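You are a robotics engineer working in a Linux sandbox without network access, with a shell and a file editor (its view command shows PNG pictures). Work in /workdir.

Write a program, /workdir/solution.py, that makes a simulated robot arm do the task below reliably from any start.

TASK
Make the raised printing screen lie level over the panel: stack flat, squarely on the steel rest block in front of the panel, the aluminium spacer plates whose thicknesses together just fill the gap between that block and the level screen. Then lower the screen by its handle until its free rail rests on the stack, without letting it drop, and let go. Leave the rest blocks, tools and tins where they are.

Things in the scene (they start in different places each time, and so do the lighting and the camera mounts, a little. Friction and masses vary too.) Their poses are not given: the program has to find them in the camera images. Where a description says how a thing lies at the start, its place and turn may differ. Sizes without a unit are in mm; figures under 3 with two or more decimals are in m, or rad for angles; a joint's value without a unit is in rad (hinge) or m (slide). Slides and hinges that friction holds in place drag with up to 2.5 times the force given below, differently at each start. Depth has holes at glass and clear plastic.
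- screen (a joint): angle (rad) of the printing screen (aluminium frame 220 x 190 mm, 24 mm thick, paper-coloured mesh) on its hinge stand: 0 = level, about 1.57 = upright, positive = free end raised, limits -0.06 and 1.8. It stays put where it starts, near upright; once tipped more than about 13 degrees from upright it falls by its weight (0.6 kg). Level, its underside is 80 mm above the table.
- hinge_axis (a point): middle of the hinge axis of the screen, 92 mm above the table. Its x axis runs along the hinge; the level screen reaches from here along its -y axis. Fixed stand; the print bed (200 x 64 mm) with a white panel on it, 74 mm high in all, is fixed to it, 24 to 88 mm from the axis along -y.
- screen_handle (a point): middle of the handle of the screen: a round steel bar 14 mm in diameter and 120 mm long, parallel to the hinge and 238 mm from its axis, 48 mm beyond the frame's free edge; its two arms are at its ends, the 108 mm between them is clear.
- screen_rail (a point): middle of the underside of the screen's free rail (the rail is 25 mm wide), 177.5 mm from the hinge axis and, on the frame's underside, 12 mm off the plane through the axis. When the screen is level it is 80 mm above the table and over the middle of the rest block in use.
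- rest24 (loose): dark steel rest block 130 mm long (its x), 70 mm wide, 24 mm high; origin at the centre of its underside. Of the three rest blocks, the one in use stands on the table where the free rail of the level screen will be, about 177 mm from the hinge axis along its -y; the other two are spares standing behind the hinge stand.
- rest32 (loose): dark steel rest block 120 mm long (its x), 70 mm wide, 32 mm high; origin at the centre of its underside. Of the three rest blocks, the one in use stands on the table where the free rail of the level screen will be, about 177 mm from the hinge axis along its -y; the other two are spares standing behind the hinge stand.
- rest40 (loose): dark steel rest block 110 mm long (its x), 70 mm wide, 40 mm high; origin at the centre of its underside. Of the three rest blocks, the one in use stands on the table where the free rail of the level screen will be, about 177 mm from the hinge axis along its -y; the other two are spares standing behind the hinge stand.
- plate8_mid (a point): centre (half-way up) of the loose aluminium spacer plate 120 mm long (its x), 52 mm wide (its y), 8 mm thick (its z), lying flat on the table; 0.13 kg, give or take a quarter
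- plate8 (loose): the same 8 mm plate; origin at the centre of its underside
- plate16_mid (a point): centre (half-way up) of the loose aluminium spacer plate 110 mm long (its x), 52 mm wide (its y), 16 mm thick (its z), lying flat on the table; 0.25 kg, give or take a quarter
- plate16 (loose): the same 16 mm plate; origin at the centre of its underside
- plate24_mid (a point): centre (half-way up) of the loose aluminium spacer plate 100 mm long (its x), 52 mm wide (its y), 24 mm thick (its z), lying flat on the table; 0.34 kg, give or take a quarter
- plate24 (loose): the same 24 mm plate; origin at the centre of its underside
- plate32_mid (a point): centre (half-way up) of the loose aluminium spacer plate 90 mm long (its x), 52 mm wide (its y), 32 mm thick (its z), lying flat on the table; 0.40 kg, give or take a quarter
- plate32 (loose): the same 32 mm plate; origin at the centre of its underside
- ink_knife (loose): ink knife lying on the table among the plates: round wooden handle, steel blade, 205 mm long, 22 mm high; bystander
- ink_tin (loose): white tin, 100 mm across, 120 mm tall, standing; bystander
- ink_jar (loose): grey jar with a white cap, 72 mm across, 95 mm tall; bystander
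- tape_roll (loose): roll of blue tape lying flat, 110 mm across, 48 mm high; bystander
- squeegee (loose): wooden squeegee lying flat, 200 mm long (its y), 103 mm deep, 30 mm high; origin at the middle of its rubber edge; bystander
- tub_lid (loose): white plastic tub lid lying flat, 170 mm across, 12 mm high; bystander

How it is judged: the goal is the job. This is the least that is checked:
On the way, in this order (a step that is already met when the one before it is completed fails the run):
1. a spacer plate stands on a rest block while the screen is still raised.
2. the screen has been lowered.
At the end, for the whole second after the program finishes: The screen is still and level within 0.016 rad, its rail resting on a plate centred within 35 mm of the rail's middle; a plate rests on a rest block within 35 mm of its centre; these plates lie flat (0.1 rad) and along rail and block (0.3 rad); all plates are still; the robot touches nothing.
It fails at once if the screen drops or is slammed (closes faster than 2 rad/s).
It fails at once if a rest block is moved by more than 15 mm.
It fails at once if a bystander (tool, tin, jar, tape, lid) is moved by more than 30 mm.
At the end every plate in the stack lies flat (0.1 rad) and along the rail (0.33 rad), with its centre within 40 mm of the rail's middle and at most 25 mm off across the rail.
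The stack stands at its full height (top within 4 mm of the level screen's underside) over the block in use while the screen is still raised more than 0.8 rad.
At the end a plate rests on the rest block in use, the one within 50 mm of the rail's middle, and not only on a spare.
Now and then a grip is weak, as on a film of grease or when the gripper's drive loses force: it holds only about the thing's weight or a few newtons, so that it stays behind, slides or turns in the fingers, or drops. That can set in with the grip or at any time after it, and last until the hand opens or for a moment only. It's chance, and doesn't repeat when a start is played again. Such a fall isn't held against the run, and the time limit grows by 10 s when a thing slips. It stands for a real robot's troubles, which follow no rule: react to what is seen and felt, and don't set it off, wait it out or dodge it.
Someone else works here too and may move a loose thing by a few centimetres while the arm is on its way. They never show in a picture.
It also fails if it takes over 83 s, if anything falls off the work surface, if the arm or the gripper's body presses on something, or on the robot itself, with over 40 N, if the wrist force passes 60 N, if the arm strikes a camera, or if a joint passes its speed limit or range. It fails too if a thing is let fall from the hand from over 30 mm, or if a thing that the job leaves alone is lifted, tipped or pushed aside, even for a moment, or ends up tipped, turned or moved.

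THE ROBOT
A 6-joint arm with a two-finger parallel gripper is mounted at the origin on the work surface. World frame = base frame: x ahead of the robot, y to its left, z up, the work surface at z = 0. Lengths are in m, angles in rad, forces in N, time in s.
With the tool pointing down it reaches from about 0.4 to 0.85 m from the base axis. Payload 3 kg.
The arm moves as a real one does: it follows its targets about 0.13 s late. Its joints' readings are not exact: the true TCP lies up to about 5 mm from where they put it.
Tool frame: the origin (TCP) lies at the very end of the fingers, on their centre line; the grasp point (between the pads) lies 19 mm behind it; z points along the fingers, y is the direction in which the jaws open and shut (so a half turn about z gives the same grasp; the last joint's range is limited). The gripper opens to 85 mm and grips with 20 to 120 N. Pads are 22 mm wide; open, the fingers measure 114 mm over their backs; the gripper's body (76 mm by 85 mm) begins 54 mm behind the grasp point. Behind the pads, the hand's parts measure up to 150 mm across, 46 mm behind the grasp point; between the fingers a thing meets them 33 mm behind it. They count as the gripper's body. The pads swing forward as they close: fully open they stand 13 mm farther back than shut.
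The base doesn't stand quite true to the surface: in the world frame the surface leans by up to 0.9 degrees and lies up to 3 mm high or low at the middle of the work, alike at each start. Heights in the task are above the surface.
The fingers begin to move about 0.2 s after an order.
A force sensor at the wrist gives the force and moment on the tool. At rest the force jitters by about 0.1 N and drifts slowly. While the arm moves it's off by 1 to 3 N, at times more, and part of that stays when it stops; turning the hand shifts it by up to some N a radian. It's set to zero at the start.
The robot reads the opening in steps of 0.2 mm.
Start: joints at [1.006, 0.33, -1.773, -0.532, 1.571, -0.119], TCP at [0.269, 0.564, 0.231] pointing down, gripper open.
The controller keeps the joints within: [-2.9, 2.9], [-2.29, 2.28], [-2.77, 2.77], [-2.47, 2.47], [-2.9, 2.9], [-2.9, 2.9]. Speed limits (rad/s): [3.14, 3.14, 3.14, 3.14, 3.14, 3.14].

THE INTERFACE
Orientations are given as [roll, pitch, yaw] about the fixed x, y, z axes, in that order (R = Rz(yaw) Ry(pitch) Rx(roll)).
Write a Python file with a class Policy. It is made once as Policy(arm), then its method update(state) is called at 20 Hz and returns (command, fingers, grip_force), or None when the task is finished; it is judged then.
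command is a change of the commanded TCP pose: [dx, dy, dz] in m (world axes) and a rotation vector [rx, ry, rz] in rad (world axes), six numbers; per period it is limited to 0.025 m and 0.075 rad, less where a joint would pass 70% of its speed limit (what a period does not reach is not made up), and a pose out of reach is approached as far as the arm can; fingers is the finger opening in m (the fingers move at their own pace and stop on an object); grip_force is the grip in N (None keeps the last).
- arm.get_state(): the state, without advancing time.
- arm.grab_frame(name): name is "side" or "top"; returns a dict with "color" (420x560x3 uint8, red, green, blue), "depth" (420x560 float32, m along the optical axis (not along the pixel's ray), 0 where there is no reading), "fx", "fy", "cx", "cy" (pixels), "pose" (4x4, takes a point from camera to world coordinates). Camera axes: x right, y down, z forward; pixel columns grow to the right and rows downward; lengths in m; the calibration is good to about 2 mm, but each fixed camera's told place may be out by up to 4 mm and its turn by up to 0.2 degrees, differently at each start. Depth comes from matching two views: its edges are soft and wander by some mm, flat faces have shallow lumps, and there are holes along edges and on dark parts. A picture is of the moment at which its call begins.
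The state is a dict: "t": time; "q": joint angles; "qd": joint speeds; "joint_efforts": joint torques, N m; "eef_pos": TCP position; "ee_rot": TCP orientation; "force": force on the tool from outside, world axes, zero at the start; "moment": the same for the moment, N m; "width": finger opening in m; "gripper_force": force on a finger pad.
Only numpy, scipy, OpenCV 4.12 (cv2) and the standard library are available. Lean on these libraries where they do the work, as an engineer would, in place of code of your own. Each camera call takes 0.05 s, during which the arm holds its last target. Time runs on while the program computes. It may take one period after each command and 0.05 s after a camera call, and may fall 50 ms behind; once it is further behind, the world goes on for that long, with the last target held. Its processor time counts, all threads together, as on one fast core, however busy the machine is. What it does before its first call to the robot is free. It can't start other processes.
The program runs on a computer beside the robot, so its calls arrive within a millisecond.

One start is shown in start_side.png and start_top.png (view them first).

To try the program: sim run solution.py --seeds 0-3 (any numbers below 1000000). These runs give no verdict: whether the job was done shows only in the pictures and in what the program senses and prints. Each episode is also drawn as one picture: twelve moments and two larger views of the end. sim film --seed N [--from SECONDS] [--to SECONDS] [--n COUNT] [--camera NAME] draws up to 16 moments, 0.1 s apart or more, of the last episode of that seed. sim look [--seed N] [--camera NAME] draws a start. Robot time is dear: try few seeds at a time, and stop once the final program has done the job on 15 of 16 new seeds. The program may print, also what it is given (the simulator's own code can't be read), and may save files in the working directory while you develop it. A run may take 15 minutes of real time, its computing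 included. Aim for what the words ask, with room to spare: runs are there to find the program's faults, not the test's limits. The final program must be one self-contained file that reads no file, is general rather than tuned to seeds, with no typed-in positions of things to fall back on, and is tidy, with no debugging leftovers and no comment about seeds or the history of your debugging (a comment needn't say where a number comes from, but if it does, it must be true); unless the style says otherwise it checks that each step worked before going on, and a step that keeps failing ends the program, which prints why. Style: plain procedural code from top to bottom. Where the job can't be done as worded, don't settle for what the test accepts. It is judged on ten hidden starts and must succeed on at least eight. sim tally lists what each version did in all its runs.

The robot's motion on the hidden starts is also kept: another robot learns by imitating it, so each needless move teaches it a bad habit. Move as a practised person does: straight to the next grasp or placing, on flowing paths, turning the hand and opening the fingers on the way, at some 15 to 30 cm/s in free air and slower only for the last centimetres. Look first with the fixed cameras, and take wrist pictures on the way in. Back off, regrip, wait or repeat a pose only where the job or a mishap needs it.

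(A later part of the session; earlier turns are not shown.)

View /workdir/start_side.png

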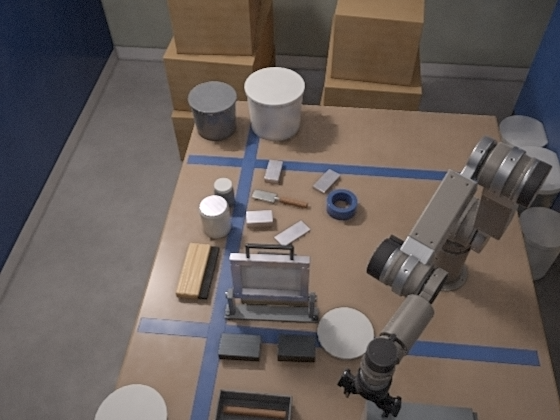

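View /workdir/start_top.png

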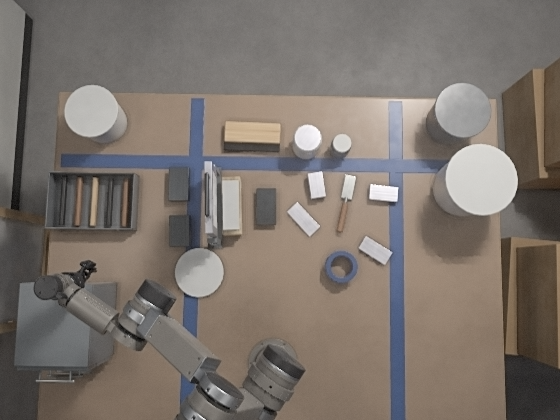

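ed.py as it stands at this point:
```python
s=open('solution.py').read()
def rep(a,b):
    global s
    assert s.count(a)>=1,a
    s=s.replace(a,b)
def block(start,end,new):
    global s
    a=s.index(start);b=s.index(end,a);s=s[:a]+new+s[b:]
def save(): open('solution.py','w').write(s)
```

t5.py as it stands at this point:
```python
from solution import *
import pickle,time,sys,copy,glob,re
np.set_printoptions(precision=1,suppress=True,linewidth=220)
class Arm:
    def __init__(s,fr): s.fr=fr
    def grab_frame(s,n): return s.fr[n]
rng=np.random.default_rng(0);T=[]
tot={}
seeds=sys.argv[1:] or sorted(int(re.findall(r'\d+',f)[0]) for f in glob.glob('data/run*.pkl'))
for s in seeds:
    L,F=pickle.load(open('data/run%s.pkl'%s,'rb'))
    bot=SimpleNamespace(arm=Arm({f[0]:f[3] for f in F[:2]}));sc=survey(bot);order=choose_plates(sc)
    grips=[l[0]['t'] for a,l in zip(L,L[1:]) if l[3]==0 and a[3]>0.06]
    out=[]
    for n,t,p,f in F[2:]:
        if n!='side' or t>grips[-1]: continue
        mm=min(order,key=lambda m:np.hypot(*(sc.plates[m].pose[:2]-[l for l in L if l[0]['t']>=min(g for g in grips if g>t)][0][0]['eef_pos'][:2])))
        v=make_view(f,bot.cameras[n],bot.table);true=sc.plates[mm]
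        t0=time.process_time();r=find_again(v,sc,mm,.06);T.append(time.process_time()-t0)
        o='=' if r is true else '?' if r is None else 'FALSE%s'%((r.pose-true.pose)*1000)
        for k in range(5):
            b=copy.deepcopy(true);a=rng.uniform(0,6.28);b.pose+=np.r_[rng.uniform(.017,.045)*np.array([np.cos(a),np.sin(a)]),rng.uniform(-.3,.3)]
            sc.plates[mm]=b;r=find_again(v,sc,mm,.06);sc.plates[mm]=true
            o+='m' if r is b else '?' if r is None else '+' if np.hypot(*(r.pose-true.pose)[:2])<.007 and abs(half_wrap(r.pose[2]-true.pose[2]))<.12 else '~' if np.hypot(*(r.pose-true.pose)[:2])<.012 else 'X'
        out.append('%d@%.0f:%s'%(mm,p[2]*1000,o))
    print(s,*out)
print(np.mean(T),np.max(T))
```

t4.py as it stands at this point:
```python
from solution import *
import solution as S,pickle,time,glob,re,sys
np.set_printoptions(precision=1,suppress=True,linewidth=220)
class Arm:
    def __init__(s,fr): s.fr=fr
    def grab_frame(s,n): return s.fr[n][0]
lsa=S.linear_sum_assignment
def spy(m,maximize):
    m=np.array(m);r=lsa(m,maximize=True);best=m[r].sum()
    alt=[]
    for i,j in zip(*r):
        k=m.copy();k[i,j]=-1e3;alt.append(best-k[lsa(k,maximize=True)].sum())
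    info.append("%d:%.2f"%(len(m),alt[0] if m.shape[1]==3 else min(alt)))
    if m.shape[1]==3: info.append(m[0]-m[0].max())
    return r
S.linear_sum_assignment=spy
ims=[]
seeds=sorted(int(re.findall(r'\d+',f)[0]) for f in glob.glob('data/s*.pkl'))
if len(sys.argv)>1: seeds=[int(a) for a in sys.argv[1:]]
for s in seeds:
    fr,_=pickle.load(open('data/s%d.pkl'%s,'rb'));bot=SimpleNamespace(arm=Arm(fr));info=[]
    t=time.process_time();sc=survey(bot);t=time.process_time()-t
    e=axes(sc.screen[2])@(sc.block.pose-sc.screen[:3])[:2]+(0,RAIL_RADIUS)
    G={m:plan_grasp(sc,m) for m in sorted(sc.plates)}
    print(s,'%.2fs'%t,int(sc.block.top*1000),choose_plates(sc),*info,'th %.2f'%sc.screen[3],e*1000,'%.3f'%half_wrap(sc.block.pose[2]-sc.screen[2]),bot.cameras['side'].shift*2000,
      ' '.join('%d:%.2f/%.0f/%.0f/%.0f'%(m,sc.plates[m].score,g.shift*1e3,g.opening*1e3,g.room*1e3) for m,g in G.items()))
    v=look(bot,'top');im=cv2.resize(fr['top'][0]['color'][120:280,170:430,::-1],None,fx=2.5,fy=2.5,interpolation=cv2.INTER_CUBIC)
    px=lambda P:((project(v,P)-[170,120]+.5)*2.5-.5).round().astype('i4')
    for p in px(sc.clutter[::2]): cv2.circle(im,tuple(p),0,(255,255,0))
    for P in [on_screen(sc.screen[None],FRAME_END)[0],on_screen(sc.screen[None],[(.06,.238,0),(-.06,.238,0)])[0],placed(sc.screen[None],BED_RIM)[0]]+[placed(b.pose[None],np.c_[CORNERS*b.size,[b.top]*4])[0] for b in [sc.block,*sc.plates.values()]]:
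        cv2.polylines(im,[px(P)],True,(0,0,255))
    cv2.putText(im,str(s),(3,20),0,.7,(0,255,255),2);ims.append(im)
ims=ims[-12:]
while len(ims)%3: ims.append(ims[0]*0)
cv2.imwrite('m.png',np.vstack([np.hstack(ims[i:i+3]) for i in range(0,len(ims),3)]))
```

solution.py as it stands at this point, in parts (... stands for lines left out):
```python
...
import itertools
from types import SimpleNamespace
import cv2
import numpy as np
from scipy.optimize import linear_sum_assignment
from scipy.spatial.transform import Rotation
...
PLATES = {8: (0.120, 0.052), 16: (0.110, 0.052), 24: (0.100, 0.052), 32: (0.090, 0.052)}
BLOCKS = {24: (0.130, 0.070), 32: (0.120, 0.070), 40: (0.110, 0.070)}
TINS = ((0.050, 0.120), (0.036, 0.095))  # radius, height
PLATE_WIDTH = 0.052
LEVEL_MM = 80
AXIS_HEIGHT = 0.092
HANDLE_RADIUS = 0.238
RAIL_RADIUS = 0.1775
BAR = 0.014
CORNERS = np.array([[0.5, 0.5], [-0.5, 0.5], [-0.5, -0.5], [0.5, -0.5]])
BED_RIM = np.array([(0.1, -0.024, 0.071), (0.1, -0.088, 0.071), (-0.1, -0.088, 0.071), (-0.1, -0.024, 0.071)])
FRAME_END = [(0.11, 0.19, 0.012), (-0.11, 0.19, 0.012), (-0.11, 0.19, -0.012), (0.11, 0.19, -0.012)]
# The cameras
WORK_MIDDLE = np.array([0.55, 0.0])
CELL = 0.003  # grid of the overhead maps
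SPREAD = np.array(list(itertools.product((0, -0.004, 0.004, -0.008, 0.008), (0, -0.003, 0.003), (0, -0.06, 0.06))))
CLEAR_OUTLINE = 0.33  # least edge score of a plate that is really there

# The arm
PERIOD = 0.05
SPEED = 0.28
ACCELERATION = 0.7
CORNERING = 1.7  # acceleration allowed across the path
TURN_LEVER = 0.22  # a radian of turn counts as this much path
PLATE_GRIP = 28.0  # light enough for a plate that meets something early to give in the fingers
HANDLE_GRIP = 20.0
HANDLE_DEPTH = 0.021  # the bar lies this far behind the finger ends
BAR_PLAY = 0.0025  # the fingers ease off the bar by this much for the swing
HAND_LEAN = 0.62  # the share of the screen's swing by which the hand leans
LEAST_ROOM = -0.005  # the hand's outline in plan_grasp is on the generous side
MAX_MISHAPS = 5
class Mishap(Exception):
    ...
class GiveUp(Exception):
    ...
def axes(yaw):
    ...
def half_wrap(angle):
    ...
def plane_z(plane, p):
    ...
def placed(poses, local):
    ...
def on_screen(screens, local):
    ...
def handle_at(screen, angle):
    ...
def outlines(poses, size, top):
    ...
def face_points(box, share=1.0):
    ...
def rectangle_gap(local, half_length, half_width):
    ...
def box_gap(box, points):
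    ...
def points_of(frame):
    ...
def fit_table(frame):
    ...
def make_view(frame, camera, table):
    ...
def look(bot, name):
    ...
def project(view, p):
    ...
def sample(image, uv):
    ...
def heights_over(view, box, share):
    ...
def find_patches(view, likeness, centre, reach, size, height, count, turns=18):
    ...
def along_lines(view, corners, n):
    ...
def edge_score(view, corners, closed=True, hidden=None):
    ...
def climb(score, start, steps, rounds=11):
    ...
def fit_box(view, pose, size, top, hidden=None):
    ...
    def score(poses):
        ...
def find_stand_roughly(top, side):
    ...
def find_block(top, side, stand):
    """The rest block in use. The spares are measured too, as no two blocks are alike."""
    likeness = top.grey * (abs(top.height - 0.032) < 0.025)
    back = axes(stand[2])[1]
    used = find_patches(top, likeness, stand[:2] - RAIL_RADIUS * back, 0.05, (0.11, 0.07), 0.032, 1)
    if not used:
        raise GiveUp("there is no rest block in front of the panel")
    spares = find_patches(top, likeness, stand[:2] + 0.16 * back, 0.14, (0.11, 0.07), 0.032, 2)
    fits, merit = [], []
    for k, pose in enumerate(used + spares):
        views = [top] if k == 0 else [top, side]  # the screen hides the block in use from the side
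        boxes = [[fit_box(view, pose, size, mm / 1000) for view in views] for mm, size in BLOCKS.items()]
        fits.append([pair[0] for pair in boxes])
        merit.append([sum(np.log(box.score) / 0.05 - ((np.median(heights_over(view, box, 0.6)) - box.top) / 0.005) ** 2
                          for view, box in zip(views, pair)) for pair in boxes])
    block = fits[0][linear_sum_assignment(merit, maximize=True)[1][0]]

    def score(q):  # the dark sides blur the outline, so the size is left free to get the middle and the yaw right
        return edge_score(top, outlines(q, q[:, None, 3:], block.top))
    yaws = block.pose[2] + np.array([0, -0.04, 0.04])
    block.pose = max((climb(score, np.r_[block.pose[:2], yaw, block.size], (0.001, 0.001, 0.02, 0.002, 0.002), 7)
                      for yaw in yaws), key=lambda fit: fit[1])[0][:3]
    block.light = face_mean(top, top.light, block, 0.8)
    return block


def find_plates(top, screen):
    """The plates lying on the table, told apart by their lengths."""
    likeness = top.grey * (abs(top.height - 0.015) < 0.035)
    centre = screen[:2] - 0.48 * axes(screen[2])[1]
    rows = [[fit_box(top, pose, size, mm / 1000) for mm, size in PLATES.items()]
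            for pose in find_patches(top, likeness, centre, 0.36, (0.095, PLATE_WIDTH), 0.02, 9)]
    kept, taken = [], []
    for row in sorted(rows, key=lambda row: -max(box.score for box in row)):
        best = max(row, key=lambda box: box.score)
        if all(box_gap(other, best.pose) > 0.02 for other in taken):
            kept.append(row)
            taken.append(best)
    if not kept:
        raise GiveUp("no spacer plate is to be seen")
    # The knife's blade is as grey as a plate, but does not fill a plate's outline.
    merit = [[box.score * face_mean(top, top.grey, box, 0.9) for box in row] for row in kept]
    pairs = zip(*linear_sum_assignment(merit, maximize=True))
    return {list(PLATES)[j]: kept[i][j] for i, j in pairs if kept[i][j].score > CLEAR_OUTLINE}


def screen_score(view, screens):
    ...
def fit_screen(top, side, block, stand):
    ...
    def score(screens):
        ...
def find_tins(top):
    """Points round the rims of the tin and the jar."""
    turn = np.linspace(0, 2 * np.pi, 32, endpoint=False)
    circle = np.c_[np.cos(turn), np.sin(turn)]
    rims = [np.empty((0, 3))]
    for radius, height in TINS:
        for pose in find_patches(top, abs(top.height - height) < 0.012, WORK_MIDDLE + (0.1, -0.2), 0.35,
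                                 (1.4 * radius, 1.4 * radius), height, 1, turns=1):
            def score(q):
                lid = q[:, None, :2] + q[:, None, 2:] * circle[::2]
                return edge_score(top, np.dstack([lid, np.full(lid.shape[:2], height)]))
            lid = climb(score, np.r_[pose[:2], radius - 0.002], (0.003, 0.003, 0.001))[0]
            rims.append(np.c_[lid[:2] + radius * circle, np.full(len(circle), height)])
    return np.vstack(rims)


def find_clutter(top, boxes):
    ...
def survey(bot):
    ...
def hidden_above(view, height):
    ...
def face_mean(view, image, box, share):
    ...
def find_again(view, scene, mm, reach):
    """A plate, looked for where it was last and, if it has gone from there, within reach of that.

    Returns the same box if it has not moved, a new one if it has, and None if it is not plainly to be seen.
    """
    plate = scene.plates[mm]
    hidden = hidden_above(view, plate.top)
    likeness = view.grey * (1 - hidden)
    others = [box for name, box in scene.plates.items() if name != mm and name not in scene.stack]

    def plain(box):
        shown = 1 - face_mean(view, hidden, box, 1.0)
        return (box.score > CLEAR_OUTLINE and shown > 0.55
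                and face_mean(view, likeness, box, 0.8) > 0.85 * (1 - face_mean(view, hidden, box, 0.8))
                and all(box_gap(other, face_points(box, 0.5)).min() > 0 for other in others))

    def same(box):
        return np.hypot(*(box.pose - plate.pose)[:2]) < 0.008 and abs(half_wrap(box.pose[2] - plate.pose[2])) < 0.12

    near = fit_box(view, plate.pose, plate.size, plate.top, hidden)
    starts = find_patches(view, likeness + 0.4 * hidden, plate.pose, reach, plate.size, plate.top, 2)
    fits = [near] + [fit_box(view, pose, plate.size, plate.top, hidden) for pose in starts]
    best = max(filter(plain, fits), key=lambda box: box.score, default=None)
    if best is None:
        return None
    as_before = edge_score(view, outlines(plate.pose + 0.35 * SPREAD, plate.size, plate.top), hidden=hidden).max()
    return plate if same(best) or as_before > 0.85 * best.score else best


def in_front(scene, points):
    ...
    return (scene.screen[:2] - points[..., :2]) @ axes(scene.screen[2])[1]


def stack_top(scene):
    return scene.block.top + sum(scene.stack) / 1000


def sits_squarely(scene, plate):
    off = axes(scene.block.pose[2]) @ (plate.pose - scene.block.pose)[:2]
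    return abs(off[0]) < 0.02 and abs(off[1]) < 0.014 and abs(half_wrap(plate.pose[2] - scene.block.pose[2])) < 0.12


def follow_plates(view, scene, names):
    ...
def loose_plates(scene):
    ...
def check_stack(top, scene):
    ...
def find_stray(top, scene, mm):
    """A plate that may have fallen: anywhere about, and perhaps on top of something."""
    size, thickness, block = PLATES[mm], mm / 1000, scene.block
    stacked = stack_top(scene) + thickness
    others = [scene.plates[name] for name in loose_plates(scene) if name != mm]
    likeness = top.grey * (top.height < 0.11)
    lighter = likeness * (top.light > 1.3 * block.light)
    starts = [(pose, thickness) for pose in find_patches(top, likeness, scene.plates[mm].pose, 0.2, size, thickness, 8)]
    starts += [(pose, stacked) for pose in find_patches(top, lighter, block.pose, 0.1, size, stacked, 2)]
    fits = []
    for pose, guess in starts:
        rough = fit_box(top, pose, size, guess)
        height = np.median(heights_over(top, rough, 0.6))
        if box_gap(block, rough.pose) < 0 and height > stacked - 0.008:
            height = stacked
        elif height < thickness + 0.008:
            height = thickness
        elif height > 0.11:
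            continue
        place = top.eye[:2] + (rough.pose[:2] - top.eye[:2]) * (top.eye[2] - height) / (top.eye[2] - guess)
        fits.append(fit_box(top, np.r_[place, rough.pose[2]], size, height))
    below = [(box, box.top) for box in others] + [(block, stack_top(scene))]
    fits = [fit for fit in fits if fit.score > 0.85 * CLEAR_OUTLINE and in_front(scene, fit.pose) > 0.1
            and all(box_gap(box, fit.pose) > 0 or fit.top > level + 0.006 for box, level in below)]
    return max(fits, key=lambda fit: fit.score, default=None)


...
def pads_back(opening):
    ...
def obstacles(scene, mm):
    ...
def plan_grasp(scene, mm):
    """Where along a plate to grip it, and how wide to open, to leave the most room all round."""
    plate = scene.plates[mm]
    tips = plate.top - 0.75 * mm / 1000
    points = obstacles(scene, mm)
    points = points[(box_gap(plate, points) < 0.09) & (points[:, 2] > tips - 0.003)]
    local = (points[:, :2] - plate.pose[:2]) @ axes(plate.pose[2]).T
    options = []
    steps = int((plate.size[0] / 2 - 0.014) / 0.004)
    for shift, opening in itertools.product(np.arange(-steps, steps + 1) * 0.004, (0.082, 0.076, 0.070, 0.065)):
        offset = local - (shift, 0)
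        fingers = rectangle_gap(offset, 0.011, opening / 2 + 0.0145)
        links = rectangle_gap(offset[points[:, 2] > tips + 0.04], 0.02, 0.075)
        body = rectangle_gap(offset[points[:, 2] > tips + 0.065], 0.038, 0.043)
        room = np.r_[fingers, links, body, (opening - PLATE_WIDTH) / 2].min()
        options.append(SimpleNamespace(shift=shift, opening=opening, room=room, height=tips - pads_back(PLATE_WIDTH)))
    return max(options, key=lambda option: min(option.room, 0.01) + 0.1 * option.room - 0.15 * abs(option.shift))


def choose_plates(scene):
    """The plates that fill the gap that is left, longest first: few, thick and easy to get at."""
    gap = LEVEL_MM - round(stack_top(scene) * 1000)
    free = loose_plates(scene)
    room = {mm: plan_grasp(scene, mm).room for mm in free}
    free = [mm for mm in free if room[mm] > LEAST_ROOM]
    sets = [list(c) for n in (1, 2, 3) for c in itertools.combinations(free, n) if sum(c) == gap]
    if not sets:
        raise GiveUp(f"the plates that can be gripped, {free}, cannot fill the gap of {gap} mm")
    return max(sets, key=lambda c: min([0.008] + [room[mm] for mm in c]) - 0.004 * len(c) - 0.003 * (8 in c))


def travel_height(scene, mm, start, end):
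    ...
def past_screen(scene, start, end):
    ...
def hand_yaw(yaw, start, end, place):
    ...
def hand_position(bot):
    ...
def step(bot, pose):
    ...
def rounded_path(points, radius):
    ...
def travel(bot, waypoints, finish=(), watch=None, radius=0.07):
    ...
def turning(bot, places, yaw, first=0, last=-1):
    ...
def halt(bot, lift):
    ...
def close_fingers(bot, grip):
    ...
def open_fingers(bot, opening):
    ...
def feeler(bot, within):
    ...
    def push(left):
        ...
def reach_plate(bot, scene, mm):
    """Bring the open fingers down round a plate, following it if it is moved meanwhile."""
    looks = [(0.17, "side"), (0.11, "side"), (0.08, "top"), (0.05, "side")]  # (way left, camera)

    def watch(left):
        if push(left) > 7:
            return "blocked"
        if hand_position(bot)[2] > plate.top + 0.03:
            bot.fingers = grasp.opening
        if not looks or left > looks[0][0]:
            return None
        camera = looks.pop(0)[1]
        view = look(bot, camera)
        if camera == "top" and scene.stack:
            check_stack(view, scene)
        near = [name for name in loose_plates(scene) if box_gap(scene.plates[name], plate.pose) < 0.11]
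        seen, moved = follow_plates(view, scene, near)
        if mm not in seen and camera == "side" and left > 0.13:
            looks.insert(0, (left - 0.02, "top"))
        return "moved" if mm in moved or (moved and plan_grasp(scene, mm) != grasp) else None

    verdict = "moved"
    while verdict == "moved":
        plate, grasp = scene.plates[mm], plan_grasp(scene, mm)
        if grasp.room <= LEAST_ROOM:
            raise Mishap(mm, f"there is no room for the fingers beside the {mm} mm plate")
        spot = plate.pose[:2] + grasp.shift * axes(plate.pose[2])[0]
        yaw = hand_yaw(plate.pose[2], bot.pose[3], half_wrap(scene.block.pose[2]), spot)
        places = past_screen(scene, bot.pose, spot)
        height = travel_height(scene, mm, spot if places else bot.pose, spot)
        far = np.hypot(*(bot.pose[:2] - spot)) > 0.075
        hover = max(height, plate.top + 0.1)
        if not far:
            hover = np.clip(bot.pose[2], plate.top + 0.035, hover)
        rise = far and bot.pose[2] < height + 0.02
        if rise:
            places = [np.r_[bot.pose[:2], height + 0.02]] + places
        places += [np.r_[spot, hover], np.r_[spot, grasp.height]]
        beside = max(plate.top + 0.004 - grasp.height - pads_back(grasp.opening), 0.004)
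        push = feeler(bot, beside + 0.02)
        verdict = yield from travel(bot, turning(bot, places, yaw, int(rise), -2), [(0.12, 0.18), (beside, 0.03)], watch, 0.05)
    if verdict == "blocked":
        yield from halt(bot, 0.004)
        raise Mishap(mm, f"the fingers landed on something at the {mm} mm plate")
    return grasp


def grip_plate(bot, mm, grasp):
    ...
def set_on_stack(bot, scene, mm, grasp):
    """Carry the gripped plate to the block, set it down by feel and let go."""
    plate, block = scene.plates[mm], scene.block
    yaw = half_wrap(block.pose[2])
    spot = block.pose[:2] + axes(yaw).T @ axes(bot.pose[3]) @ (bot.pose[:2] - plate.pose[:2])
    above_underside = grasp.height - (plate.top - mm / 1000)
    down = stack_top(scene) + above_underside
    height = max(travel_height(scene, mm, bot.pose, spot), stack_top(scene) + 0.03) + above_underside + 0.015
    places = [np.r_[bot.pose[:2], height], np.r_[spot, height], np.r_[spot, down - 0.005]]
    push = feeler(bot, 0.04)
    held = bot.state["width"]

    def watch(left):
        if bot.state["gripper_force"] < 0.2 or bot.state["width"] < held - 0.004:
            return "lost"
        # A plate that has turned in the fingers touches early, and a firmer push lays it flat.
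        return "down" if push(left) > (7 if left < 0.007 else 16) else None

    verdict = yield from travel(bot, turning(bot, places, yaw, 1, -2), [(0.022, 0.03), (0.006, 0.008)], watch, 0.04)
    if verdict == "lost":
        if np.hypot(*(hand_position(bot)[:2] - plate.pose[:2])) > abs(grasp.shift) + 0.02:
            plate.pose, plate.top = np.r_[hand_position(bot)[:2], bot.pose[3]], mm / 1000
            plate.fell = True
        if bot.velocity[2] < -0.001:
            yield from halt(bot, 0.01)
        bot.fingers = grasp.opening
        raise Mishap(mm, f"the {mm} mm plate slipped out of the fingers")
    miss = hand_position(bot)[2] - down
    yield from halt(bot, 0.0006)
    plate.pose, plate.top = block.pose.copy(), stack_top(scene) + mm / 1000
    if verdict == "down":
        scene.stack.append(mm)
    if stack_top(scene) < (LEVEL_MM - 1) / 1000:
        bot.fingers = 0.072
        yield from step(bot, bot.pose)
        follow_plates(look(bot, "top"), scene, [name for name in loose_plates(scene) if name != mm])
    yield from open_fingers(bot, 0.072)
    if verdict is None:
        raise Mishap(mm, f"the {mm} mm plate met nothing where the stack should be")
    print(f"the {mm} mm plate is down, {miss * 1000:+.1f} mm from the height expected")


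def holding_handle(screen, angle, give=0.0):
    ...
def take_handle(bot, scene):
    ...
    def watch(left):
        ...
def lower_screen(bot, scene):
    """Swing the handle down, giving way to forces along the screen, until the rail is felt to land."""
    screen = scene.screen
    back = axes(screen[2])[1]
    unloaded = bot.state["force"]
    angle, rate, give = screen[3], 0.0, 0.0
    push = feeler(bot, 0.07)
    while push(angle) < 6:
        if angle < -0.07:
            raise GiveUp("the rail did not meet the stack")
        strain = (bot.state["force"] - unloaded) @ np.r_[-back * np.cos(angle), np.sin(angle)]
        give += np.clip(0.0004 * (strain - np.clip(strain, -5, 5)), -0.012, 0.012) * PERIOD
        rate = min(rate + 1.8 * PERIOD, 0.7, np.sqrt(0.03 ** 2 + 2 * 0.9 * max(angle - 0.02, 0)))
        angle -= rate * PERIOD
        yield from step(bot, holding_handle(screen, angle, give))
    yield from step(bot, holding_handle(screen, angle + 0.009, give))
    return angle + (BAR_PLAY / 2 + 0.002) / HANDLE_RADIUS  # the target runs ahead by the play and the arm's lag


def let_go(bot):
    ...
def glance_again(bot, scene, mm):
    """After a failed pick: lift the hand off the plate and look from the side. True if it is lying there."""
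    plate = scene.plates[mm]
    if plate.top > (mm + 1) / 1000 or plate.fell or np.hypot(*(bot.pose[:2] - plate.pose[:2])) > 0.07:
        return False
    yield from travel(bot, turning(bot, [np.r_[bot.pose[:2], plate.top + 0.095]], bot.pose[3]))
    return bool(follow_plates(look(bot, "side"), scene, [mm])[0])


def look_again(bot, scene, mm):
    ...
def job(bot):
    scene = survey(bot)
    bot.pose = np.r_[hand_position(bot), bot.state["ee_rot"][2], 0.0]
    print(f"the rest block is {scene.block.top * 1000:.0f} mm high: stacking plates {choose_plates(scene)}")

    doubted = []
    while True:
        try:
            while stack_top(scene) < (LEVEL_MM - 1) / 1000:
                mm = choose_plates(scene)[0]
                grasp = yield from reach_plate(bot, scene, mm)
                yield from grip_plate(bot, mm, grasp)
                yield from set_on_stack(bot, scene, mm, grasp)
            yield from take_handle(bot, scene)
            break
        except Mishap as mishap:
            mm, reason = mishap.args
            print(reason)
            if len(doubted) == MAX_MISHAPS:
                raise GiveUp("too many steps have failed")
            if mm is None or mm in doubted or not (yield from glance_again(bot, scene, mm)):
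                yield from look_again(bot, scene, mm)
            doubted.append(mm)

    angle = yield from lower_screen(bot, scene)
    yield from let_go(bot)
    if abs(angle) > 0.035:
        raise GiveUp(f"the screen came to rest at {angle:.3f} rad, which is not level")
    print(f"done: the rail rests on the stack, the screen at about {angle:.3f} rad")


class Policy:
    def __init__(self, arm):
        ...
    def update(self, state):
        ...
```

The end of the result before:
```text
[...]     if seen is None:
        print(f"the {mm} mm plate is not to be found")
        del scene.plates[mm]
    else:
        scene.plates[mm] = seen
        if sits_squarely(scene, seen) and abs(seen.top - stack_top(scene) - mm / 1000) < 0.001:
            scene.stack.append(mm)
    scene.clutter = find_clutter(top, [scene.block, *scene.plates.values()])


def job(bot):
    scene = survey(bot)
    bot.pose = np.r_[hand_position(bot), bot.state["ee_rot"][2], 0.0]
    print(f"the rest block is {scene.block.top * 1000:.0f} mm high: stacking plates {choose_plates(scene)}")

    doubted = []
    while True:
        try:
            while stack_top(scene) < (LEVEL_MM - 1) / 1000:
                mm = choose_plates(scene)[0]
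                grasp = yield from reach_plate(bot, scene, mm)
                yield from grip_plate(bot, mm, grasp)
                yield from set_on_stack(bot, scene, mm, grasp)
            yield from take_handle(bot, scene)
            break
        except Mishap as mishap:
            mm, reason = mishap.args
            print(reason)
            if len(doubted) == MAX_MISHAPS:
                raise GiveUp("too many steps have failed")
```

```bash
cd /workdir; python3 - <<'E'
from ed import *
rep("""    verdict = "moved"
    while verdict == "moved":
        plate,""","""    verdict = "start"
    while verdict in ("start", "moved"):
        plate,""")
rep("far = np.hypot(*(bot.pose[:2] - spot)) > 0.075","far = verdict == \"start\" or np.hypot(*(bot.pose[:2] - spot)) > 0.075")
rep("""        verdict = yield from travel(bot, turning(bot, places, yaw, int(rise), -2), [(0.12, 0.18), (beside, 0.03)], watch, 0.05)""",
"""        poses = turning(bot, places, yaw, int(rise), -2)
        verdict = yield from travel(bot, poses, [(0.12, 0.18), (beside, 0.03)], watch, 0.05)""")
rep("plate.top + 0.095","plate.top + 0.1")
rep("""    while push(angle) < 6:
        if angle < -0.07:
            raise GiveUp("the rail did not meet the stack")
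""","""    while push(angle) < 6 and angle > -0.07:
""")
rep("""    others = [box for name, box in scene.plates.items() if name != mm and name not in scene.stack]""","""    others = [scene.plates[name] for name in loose_plates(scene) if name != mm]""")
rep('''def sits_squarely''','''def gap_left(scene):
    """The gap between the stack and the level screen, in mm."""
    return LEVEL_MM - round(stack_top(scene) * 1000)


def sits_squarely''')
rep("gap = LEVEL_MM - round(stack_top(scene) * 1000)\n    free","gap = gap_left(scene)\n    free")
rep("stack_top(scene) < (LEVEL_MM - 1) / 1000","gap_left(scene) > 0")
rep("""    if gap_left(scene) > 0:
        bot.fingers = 0.072
        yield from step(bot, bot.pose)
""","""    if gap_left(scene) > 0:  # see to the other plates while the fingers get going
        bot.fingers = 0.072
        yield from step(bot, bot.pose)
""")
save()
E
python3 - <<'E'
import pickle,glob,numpy as np
A=[]
for f in sorted(glob.glob('data/run*.pkl')+glob.glob('data/exp*')[:1]):
    L=pickle.load(open(f,'rb'));L=L[0] if 'run' in f else L
    q=np.array([l[0]['q'] for l in L]);p=np.array([l[0]['eef_pos'] for l in L]);e=np.array([l[0]['ee_rot'] for l in L])
    k=q[:,2].argmin();print(f,q.min(0).round(2),q.max(0).round(2),np.hypot(*p[k,:2]).round(3),p[k,2].round(3))
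    m=(abs(abs(e[:,0])-np.pi)<.03)&(q[:,2]<-2.2);A.append(np.c_[np.hypot(p[m,0],p[m,1]),p[m,2],q[m,2]])
A=np.vstack(A);B=lambda r,z:np.c_[r*r,r,z*z,z,r*0+1]
c=np.linalg.lstsq(B(A[:,0],A[:,1]),np.cos(A[:,2]),rcond=None)[0];print(abs(B(A[:,0],A[:,1])@c-np.cos(A[:,2])).max())
r=np.arange(.25,.5,.001)
for z in (0,.05,.1,.15,.2,.3,.38): print(z,r[np.argmax((B(r,r*0+z)@c>np.cos(2.77))&(r>.27))])
E
```

```text
data/exp3321.pkl [-0.92 -0.5  -2.72 -1.97  1.57 -0.92] [ 1.01  1.   -1.47  0.11  1.57  0.03] 0.385 0.018
data/run0.pkl [-0.8  -0.3  -2.31 -1.36  1.56 -0.6 ] [ 1.01  0.78 -1.71 -0.08  2.28  0.3 ] 0.511 0.075
data/run1.pkl [-0.91 -0.28 -2.22 -1.3   1.56 -1.86] [ 1.01  0.93 -1.62 -0.02  1.57  0.24] 0.537 0.078
data/run18.pkl [-0.67 -0.2  -2.28 -1.34  1.51 -2.2 ] [ 1.01  0.95 -1.53 -0.09  2.43  1.38] 0.523 0.061
data/run2.pkl [-0.68 -0.26 -2.39 -1.56  1.56 -1.56] [ 1.01  0.95 -1.54 -0.01  2.4   0.2 ] 0.492 0.044
data/run3.pkl [-0.92 -0.28 -2.48 -1.64  1.5  -0.9 ] [ 1.01  0.74 -1.69  0.03  2.34  0.24] 0.464 0.043
data/run37.pkl [-0.62 -0.1  -2.52 -1.66  1.5  -2.33] [ 1.01  0.97 -1.5  -0.09  2.41  0.36] 0.449 0.047
data/run4.pkl [-0.67 -0.2  -2.2  -1.31  1.56 -1.27] [ 1.01  0.94 -1.44 -0.05  2.47  1.02] 0.544 0.074
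data/run5.pkl [-0.93 -0.42 -2.34 -1.22  1.5  -1.63] [ 1.01  0.92 -1.39 -0.04  2.43  0.36] 0.436 0.231
data/run6.pkl [-1.   -0.48 -2.55 -1.72  1.55 -0.75] [ 1.01  0.81 -1.51 -0.03  2.43  0.99] 0.442 0.048
data/run7.pkl [-0.91 -0.47 -2.58 -1.74  1.54 -1.7 ] [ 1.01  0.77 -1.47 -0.05  2.46  0.97] 0.433 0.046
data/run8.pkl [-0.55 -0.23 -2.36 -1.39  1.56 -1.06] [ 1.01  0.85 -1.77  0.03  2.32  0.62] 0.498 0.065
data/run9.pkl [-0.64 -0.23 -2.44 -1.59  1.56 -1.4 ] [ 1.01  0.9  -1.46  0.11  2.37  0.11] 0.475 0.032
0.012430387252206021
0 0.3650000000000001
0.05 0.3740000000000001
0.1 0.3640000000000001
0.15 0.33000000000000007
0.2 0.271
0.3 0.271
0.38 0.271
```

```bash
cd /workdir; python3 - <<'E'
from ed import *
rep("""        room = np.r_[fingers, links, body, (opening - PLATE_WIDTH) / 2].min()
""","""        reach = np.linalg.norm(plate.pose[:2] + shift * axes(plate.pose[2])[0]) - NEAREST_REACH
        room = np.r_[fingers, links, body, (opening - PLATE_WIDTH) / 2, reach].min()
""")
rep("PERIOD = 0.05\n","PERIOD = 0.05\nNEAREST_REACH = 0.385  # from the base axis, with the hand pointing down\n")
rep("def find_plates(top, screen):","def find_plates(top, stand):")
block("    centre = screen[:2] - 0.48","    kept, taken","""    back = axes(stand[2])[1]
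    poses = find_patches(top, likeness, stand[:2] - 0.45 * back, 0.48, (0.095, PLATE_WIDTH), 0.02, 12)
    poses = [pose for pose in poses if (stand - pose)[:2] @ back > 0.1
             and np.linalg.norm((stand - pose)[:2] - RAIL_RADIUS * back) > 0.05]  # not the stand, nor the block
    rows = [[fit_box(top, pose, size, mm / 1000) for mm, size in PLATES.items()] for pose in poses[:8]]
""")
rep("""        for pose in find_patches(top, abs(top.height - height) < 0.012, WORK_MIDDLE + (0.1, -0.2), 0.35,
                                 (1.4 * radius, 1.4 * radius), height, 1, turns=1):""","""        likeness = abs(top.height - height) < 0.012
        for pose in find_patches(top, likeness, WORK_MIDDLE, 0.6, (1.4 * radius, 1.4 * radius), height, 1, turns=1):""")
save()
E
python3 t4.py | cut -c1-200; awk 'length>120{print FILENAME": "FNR}' solution.py; sed -n 1,75p solution.py; python3 - <<'E'
import pickle,glob
from solution import *
class Arm:
    def __init__(s,fr): s.fr=fr
    def grab_frame(s,n): return s.fr[n][0]
for f in sorted(glob.glob('data/s*.pkl')):
    bot=SimpleNamespace(arm=Arm(pickle.load(open(f,'rb'))[0]));survey(bot);r=find_tins(look(bot,'top'));print(f,r.reshape(-1,32,3).mean(1).round(2).tolist())
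E
```

```text
0 0.34s 32 [16, 32] 5:0.19 3:6.87 [-2.3  0.  -5.1] th 1.48 [ 3.8 -2.6] -0.012 [-7.6  2. ] 8:0.49/0/76/11 16:0.54/0/82/15 24:0.55/0/82/15 32:0.52/0/70/9
1 0.31s 24 [24, 32] 5:0.16 3:10.61 [  0.   -4.8 -17.4] th 1.58 [-0.2 -4.6] 0.005 [ 1.5 -8.5] 8:0.48/44/76/10 16:0.49/0/82/15 24:0.54/0/82/15 32:0.54/0/82/15
2 0.30s 40 [16, 24] 6:0.09 3:14.97 [-16.4  -5.4   0. ] th 1.56 [-1.5 -6.4] 0.006 [3.6 7.5] 8:0.46/0/82/15 16:0.48/0/82/15 24:0.55/0/82/15 32:0.55/0/82/14
3 0.30s 24 [24, 32] 6:0.14 3:4.22 [  0.   -4.8 -17.1] th 1.66 [-3.2 -5.7] 0.005 [-0.2 -0. ] 8:0.42/-40/82/12 16:0.50/0/82/14 24:0.51/0/82/15 32:0.58/0/82/15
4 0.30s 24 [24, 32] 5:0.15 3:10.64 [  0.   -7.9 -22.5] th 1.58 [ 2.5 -4.1] -0.011 [5.  6.8] 8:0.48/0/82/15 16:0.53/0/82/15 24:0.54/0/82/15 32:0.59/0/82/15
5 0.31s 32 [16, 32] 6:0.17 3:8.25 [-1.7  0.  -8. ] th 1.68 [-4.8  3.3] 0.005 [3. 2.] 8:0.43/0/82/15 16:0.59/0/82/15 24:0.51/0/82/15 32:0.57/-4/82/12
6 0.30s 40 [16, 24] 5:0.14 3:14.88 [-12.8  -4.6   0. ] th 1.59 [ 8.7 -2.3] 0.032 [1.6 4. ] 8:0.46/0/82/15 16:0.51/0/82/15 24:0.50/0/82/15 32:0.53/0/82/-9
7 0.31s 40 [16, 24] 5:0.17 3:13.11 [-18.2  -6.6   0. ] th 1.62 [-0.6 -2.8] 0.025 [2.5 1.8] 8:0.49/0/82/15 16:0.54/0/82/15 24:0.49/0/82/15 32:0.58/0/82/15
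8 0.29s 40 [16, 24] 5:0.18 3:9.88 [-6.7 -2.1  0. ] th 1.53 [ 3.8 -3.4] -0.007 [-3.5 -5.5] 8:0.50/0/76/12 16:0.53/0/82/15 24:0.58/0/82/15 32:0.54/0/82/15
9 0.30s 24 [24, 32] 5:0.15 3:13.68 [  0.   -6.  -18.1] th 1.54 [3.3 5.3] 0.026 [-3.2 10.1] 8:0.48/0/76/11 16:0.48/0/82/15 24:0.51/0/76/11 32:0.50/0/82/15
10 0.30s 40 [8, 32] 5:0.18 3:15.37 [-9.9 -2.3  0. ] th 1.58 [ 0.6 -6.7] 0.031 [-1.1  7.2] 8:0.49/0/82/15 16:0.58/0/82/15 24:0.53/-36/82/-2 32:0.62/0/82/15
14 0.31s 40 [16, 24] 6:0.13 3:13.53 [-6.8 -2.1  0. ] th 1.55 [ 3.9 -2.5] 0.012 [ 5.4 -2.3] 8:0.45/0/82/15 16:0.45/0/82/15 24:0.56/0/76/9 32:0.55/0/82/15
18 0.31s 32 [16, 32] 6:0.16 3:8.95 [-2.1  0.  -4.4] th 1.66 [ 9.  -0.1] 0.027 [-0.5  6.8] 8:0.46/0/82/15 16:0.54/-28/82/10 24:0.50/0/82/15 32:0.58/-28/82/8
20 0.30s 40 [16, 24] 5:0.15 3:7.07 [-3.6  0.  -3.1] th 1.53 [10.5  0.6] 0.001 [5.7 0.8] 8:0.46/0/82/15 16:0.50/0/82/15 24:0.53/0/76/10 32:0.51/0/82/15
28 0.31s 40 [16, 24] 6:0.21 3:11.47 [-9.6 -2.9  0. ] th 1.60 [-2.1 -3.9] 0.012 [ 1.9 -2.4] 8:0.49/0/82/15 16:0.58/-20/82/8 24:0.52/0/82/15 32:0.62/0/82/15
33 0.30s 40 [16, 24] 6:0.13 3:11.73 [-6.4 -0.8  0. ] th 1.68 [ 0.7 -5.4] 0.037 [-3.   4.3] 8:0.44/0/82/15 16:0.47/0/82/14 24:0.54/0/82/15 32:0.53/0/76/12
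34 0.31s 24 [24, 32] 7:0.19 3:5.44 [ 0.  -0.9 -9.1] th 1.54 [-1.3 -3.9] -0.001 [-5.8  2.5] 8:0.54/4/76/11 16:0.55/0/82/15 24:0.58/0/82/15 32:0.52/0/82/15
37 0.30s 32 [16, 32] 6:0.13 3:8.18 [-1.6  0.  -6.5] th 1.68 [-4.1 -4.7] 0.028 [ 0.9 -2.1] 8:0.47/0/82/15 16:0.58/-40/82/-1 24:0.57/0/82/11 32:0.51/0/82/15
"""Stack spacer plates on the rest block, then lower the printing screen onto them.

Positions are (x, y, height above the table), in m. A hand pose is (x, y, height, yaw, tilt), where
tilt leans the hand about the axis across its jaws. A screen pose is (x, y, yaw, angle) of its hinge.
Plates and blocks are named by their thickness in mm. The job reads from top to bottom in job().
"""
import itertools
from types import SimpleNamespace

import cv2
import numpy as np
from scipy.optimize import linear_sum_assignment
from scipy.spatial.transform import Rotation

cv2.setNumThreads(1)

# The things
PLATES = {8: (0.120, 0.052), 16: (0.110, 0.052), 24: (0.100, 0.052), 32: (0.090, 0.052)}
BLOCKS = {24: (0.130, 0.070), 32: (0.120, 0.070), 40: (0.110, 0.070)}
TINS = ((0.050, 0.120), (0.036, 0.095))  # radius, height
PLATE_WIDTH = 0.052
LEVEL_MM = 80
AXIS_HEIGHT = 0.092
HANDLE_RADIUS = 0.238
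RAIL_RADIUS = 0.1775
BAR = 0.014
CORNERS = np.array([[0.5, 0.5], [-0.5, 0.5], [-0.5, -0.5], [0.5, -0.5]])
BED_RIM = np.array([(0.1, -0.024, 0.071), (0.1, -0.088, 0.071), (-0.1, -0.088, 0.071), (-0.1, -0.024, 0.071)])
FRAME_END = [(0.11, 0.19, 0.012), (-0.11, 0.19, 0.012), (-0.11, 0.19, -0.012), (0.11, 0.19, -0.012)]

# The cameras
WORK_MIDDLE = np.array([0.55, 0.0])
CELL = 0.003  # grid of the overhead maps
SPREAD = np.array(list(itertools.product((0, -0.004, 0.004, -0.008, 0.008), (0, -0.003, 0.003), (0, -0.06, 0.06))))
CLEAR_OUTLINE = 0.33  # least edge score of a plate that is really there

# The arm
PERIOD = 0.05
NEAREST_REACH = 0.385  # from the base axis, with the hand pointing down
SPEED = 0.28
ACCELERATION = 0.7
CORNERING = 1.7  # acceleration allowed across the path
TURN_LEVER = 0.22  # a radian of turn counts as this much path
PLATE_GRIP = 28.0  # light enough for a plate that meets something early to give in the fingers
HANDLE_GRIP = 20.0
HANDLE_DEPTH = 0.021  # the bar lies this far behind the finger ends
BAR_PLAY = 0.0025  # the fingers ease off the bar by this much for the swing
HAND_LEAN = 0.62  # the share of the screen's swing by which the hand leans
LEAST_ROOM = -0.005  # the hand's outline in plan_grasp is on the generous side
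MAX_MISHAPS = 5


class Mishap(Exception):
    """A step did not work; looking again and redoing it may help. Holds the plate in doubt, and why."""


class GiveUp(Exception):
    """The job cannot be finished."""


# ---------------------------------------------------------------- geometry

def axes(yaw):
    """Rows: the x and y directions of something turned by yaw."""
    return np.array([[np.cos(yaw), np.sin(yaw)], [-np.sin(yaw), np.cos(yaw)]])


def half_wrap(angle):
    return (angle + np.pi / 2) % np.pi - np.pi / 2


def plane_z(plane, p):
    return (p[..., :2] - WORK_MIDDLE) @ plane[:2] + plane[2]


data/s0.pkl [[0.76, -0.1, 0.12], [0.7, -0.24, 0.1]]
data/s1.pkl [[0.8, -0.2, 0.12], [0.83, -0.39, 0.1]]
data/s10.pkl [[0.7, -0.13, 0.12], [0.72, -0.24, 0.1]]
data/s14.pkl [[0.79, -0.15, 0.12], [0.74, -0.27, 0.1]]
data/s18.pkl [[0.78, -0.1, 0.12], [0.76, -0.22, 0.1]]
data/s2.pkl [[0.74, -0.11, 0.12], [0.72, -0.28, 0.1]]
data/s20.pkl [[0.77, -0.15, 0.12], [0.73, -0.26, 0.1]]
data/s28.pkl [[0.77, -0.06, 0.12], [0.78, -0.2, 0.1]]
data/s3.pkl [[0.74, -0.13, 0.12], [0.75, -0.25, 0.1]]
data/s33.pkl [[0.74, -0.1, 0.12], [0.69, -0.24, 0.1]]
data/s34.pkl [[0.8, -0.1, 0.12], [0.75, -0.4, 0.1]]
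data/s37.pkl [[0.77, -0.11, 0.12], [0.74, -0.27, 0.1]]
data/s4.pkl [[0.74, -0.13, 0.12], [0.7, -0.27, 0.1]]
data/s5.pkl [[0.74, -0.12, 0.12], [0.73, -0.28, 0.1]]
data/s6.pkl [[0.86, -0.16, 0.12], [0.71, -0.14, 0.1]]
data/s7.pkl [[0.79, -0.12, 0.12], [0.71, -0.23, 0.1]]
data/s8.pkl [[0.77, -0.14, 0.12], [0.74, -0.31, 0.1]]
data/s9.pkl [[0.76, -0.1, 0.12], [0.73, -0.25, 0.1]]
```

```bash
cd /workdir; python3 - <<'E'
from ed import *
block("SPREAD = ","CLEAR_OUTLINE","""SPREAD = np.array(list(itertools.product(np.linspace(-0.012, 0.012, 9), np.linspace(-0.004, 0.004, 5),
                                         np.linspace(-0.08, 0.08, 5))))  # tried around a rough pose: along, across, yaw
""")
rep("0.35 * SPREAD","0.3 * SPREAD")
save()
E
cat > t6.py <<'E'
import pickle,glob
from solution import *
class Arm:
    def __init__(s,fr): s.fr=fr
    def grab_frame(s,n): return s.fr[n][0]
rng=np.random.default_rng(0)
for f in sorted(glob.glob('data/s*.pkl')):
    bot=SimpleNamespace(arm=Arm(pickle.load(open(f,'rb'))[0]));sc=survey(bot);top=look(bot,'top');side=look(bot,'side')
    e=[];b=[]
    for k in range(6):
        st=sc.screen[:3]+rng.normal(size=3)*[.006,.006,.05]
        P=find_plates(top,st);e.append(max(np.hypot(*(P[m].pose-sc.plates[m].pose)[:2]) if m in P else 1 for m in sc.plates));b.append(int(find_block(top,side,st).top*1000))
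    print(f,len(sc.plates),'%.1f'%(max(e)*1000),set(b))
E
python3 t6.py; python3 t5.py 0 3 4 18| cut -c1-250;  sim run solution.py --seeds 100-107
```

```text
data/s0.pkl 4 0.9 {32}
data/s1.pkl 4 1.0 {24}
data/s10.pkl 4 0.8 {40}
data/s14.pkl 4 0.9 {40}
data/s18.pkl 4 0.8 {32}
data/s2.pkl 4 0.5 {40}
data/s20.pkl 4 1.0 {40}
data/s28.pkl 4 0.6 {40}
data/s3.pkl 4 0.9 {24}
data/s33.pkl 4 0.2 {40}
data/s34.pkl 4 0.9 {24}
data/s37.pkl 4 0.9 {32}
data/s4.pkl 4 0.7 {24}
data/s5.pkl 4 0.8 {32}
data/s6.pkl 4 0.8 {40}
data/s7.pkl 4 0.8 {40}
data/s8.pkl 4 0.6 {40}
data/s9.pkl 4 0.6 {24}
0 16@179:=+++++ 16@158:=+++++ 16@140:=+++++ 16@122:=+++++ 16@99:=+++++ 32@82:?????? 32@99:?????? 32@112:?????? 32@123:?????? 32@103:?????? 32@76:??????
3 24@212:=+++++ 24@183:=+++++ 24@158:=+++++ 24@136:=+++++ 24@112:=+++++ 24@82:=+++++ 32@124:=+++++ 32@132:=~~~~~ 32@137:=+++++ 32@137:=+++++ 32@110:=+++++
4 24@207:=+++++ 24@177:=+++++ 24@152:=+++++ 24@130:=+++++ 24@106:=+++++ 24@76:=+++++ 24@203:=+++++ 24@175:=+++++ 24@151:=+++++ 24@130:=+++++ 24@105:=+++++ 24@74:=+++++ 32@144:=+++++ 32@143:=+++++ 32@142:=+++++ 32@135:=+++++ 32@96:=+++++
18 16@168:=+++++ 16@128:=+++++ 16@75:=+++++ 32@156:=+++++ 32@130:=+++++ 32@84:=+++++
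0.010215104222222212 0.012919010000000064
seed 100: ran (24.85 s, 0.45 s of it while the program computed)
  peaks (forces smoothed over 0.04 s; joint_speed as a share of its limit): {'wrist_N': 10.08, 'joint_speed': 0.42}
  printed:
    the rest block is 32 mm high: stacking plates [16, 32]
    the 16 mm plate is down, +0.5 mm from the height expected
    the 32 mm plate is down, +0.1 mm from the height expected
    done: the rail rests on the stack, the screen at about 0.008 rad
seed 101: ran (26.78 s, 0.43 s of it while the program computed)
  peaks (forces smoothed over 0.04 s; joint_speed as a share of its limit): {'wrist_N': 12.53, 'joint_speed': 0.3}
  printed:
    the rest block is 40 mm high: stacking plates [16, 24]
    the 16 mm plate is down, +0.2 mm from the height expected
    the 24 mm plate is down, +1.0 mm from the height expected
    done: the rail rests on the stack, the screen at about 0.015 rad
seed 102: ran (25.2 s, 0.4 s of it while the program computed)
  peaks (forces smoothed over 0.04 s; joint_speed as a share of its limit): {'wrist_N': 14.07, 'joint_speed': 0.29}; upsets: ['plate8 was moved 26 mm at 5.0 s']
  printed:
    the rest block is 32 mm high: stacking plates [16, 32]
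    the 8 mm plate has moved
    the 16 mm plate is down, +0.2 mm from the height expected
    the 32 mm plate is down, +0.1 mm from the height expected
    done: the rail rests on the stack, the screen at about 0.008 rad
seed 103: ran (24.39 s, 0.44 s of it while the program computed)
  peaks (forces smoothed over 0.04 s; joint_speed as a share of its limit): {'wrist_N': 15.61, 'joint_speed': 0.33}
  printed:
    the rest block is 32 mm high: stacking plates [16, 32]
    the 16 mm plate is down, +0.3 mm from the height expected
    the 32 mm plate is down, +0.6 mm from the height expected
    done: the rail rests on the stack, the screen at about -0.013 rad
seed 104: ran (26.19 s, 0.39 s of it while the program computed)
  peaks (forces smoothed over 0.04 s; joint_speed as a share of its limit): {'wrist_N': 12.08, 'joint_speed': 0.4}
  printed:
    the rest block is 40 mm high: stacking plates [16, 24]
    the 16 mm plate is down, +1.0 mm from the height expected
    the 24 mm plate is down, +0.8 mm from the height expected
    done: the rail rests on the stack, the screen at about 0.027 rad
seed 105: ran (37.32 s, 0.37 s of it while the program computed)
  peaks (forces smoothed over 0.04 s; joint_speed as a share of its limit): {'wrist_N': 9.9, 'joint_speed': 0.38}; upsets: ['plate8 was moved 29 mm at 4.3 s']
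  printed:
    the rest block is 32 mm high: stacking plates [8, 16, 24]
    the 8 mm plate has moved
    the 8 mm plate is down, -0.4 mm from the height expected
    the 16 mm plate slipped out of the fingers
    the 16 mm plate is down, +0.3 mm from the height expected
    the 24 mm plate is down, -0.5 mm from the height expected
    done: the rail rests on the stack, the screen at about -0.006 rad
seed 106: ran (28.22 s, 0.32 s of it while the program computed)
  peaks (forces smoothed over 0.04 s; joint_speed as a share of its limit): {'wrist_N': 12.96, 'joint_speed': 0.27}
  printed:
    the rest block is 40 mm high: stacking plates [16, 24]
    the 16 mm plate slipped out of the fingers
    the 16 mm plate is down, +1.1 mm from the height expected
    the 24 mm plate is down, +0.4 mm from the height expected
    done: the rail rests on the stack, the screen at about 0.011 rad
seed 107: ran (26.51 s, 0.41 s of it while the program computed)
  peaks (forces smoothed over 0.04 s; joint_speed as a share of its limit): {'wrist_N': 11.81, 'joint_speed': 0.26}
  printed:
    the rest block is 24 mm high: stacking plates [24, 32]
    the 24 mm plate is down, +1.6 mm from the height expected
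    the 32 mm plate is down, +0.0 mm from the height expected
    done: the rail rests on the stack, the screen at about 0.017 rad
seed 100 drawn, picture: /workdir/pics/film_48_100.png
seed 101 drawn, picture: /workdir/pics/film_48_101.png
seed 102 drawn, picture: /workdir/pics/film_48_102.png
seed 103 drawn, picture: /workdir/pics/film_48_103.png
seed 104 drawn, picture: /workdir/pics/film_48_104.png
seed 105 drawn, picture: /workdir/pics/film_48_105.png
seed 106 drawn, picture: /workdir/pics/film_48_106.png
seed 107 drawn, picture: /workdir/pics/film_48_107.png
8 run
```

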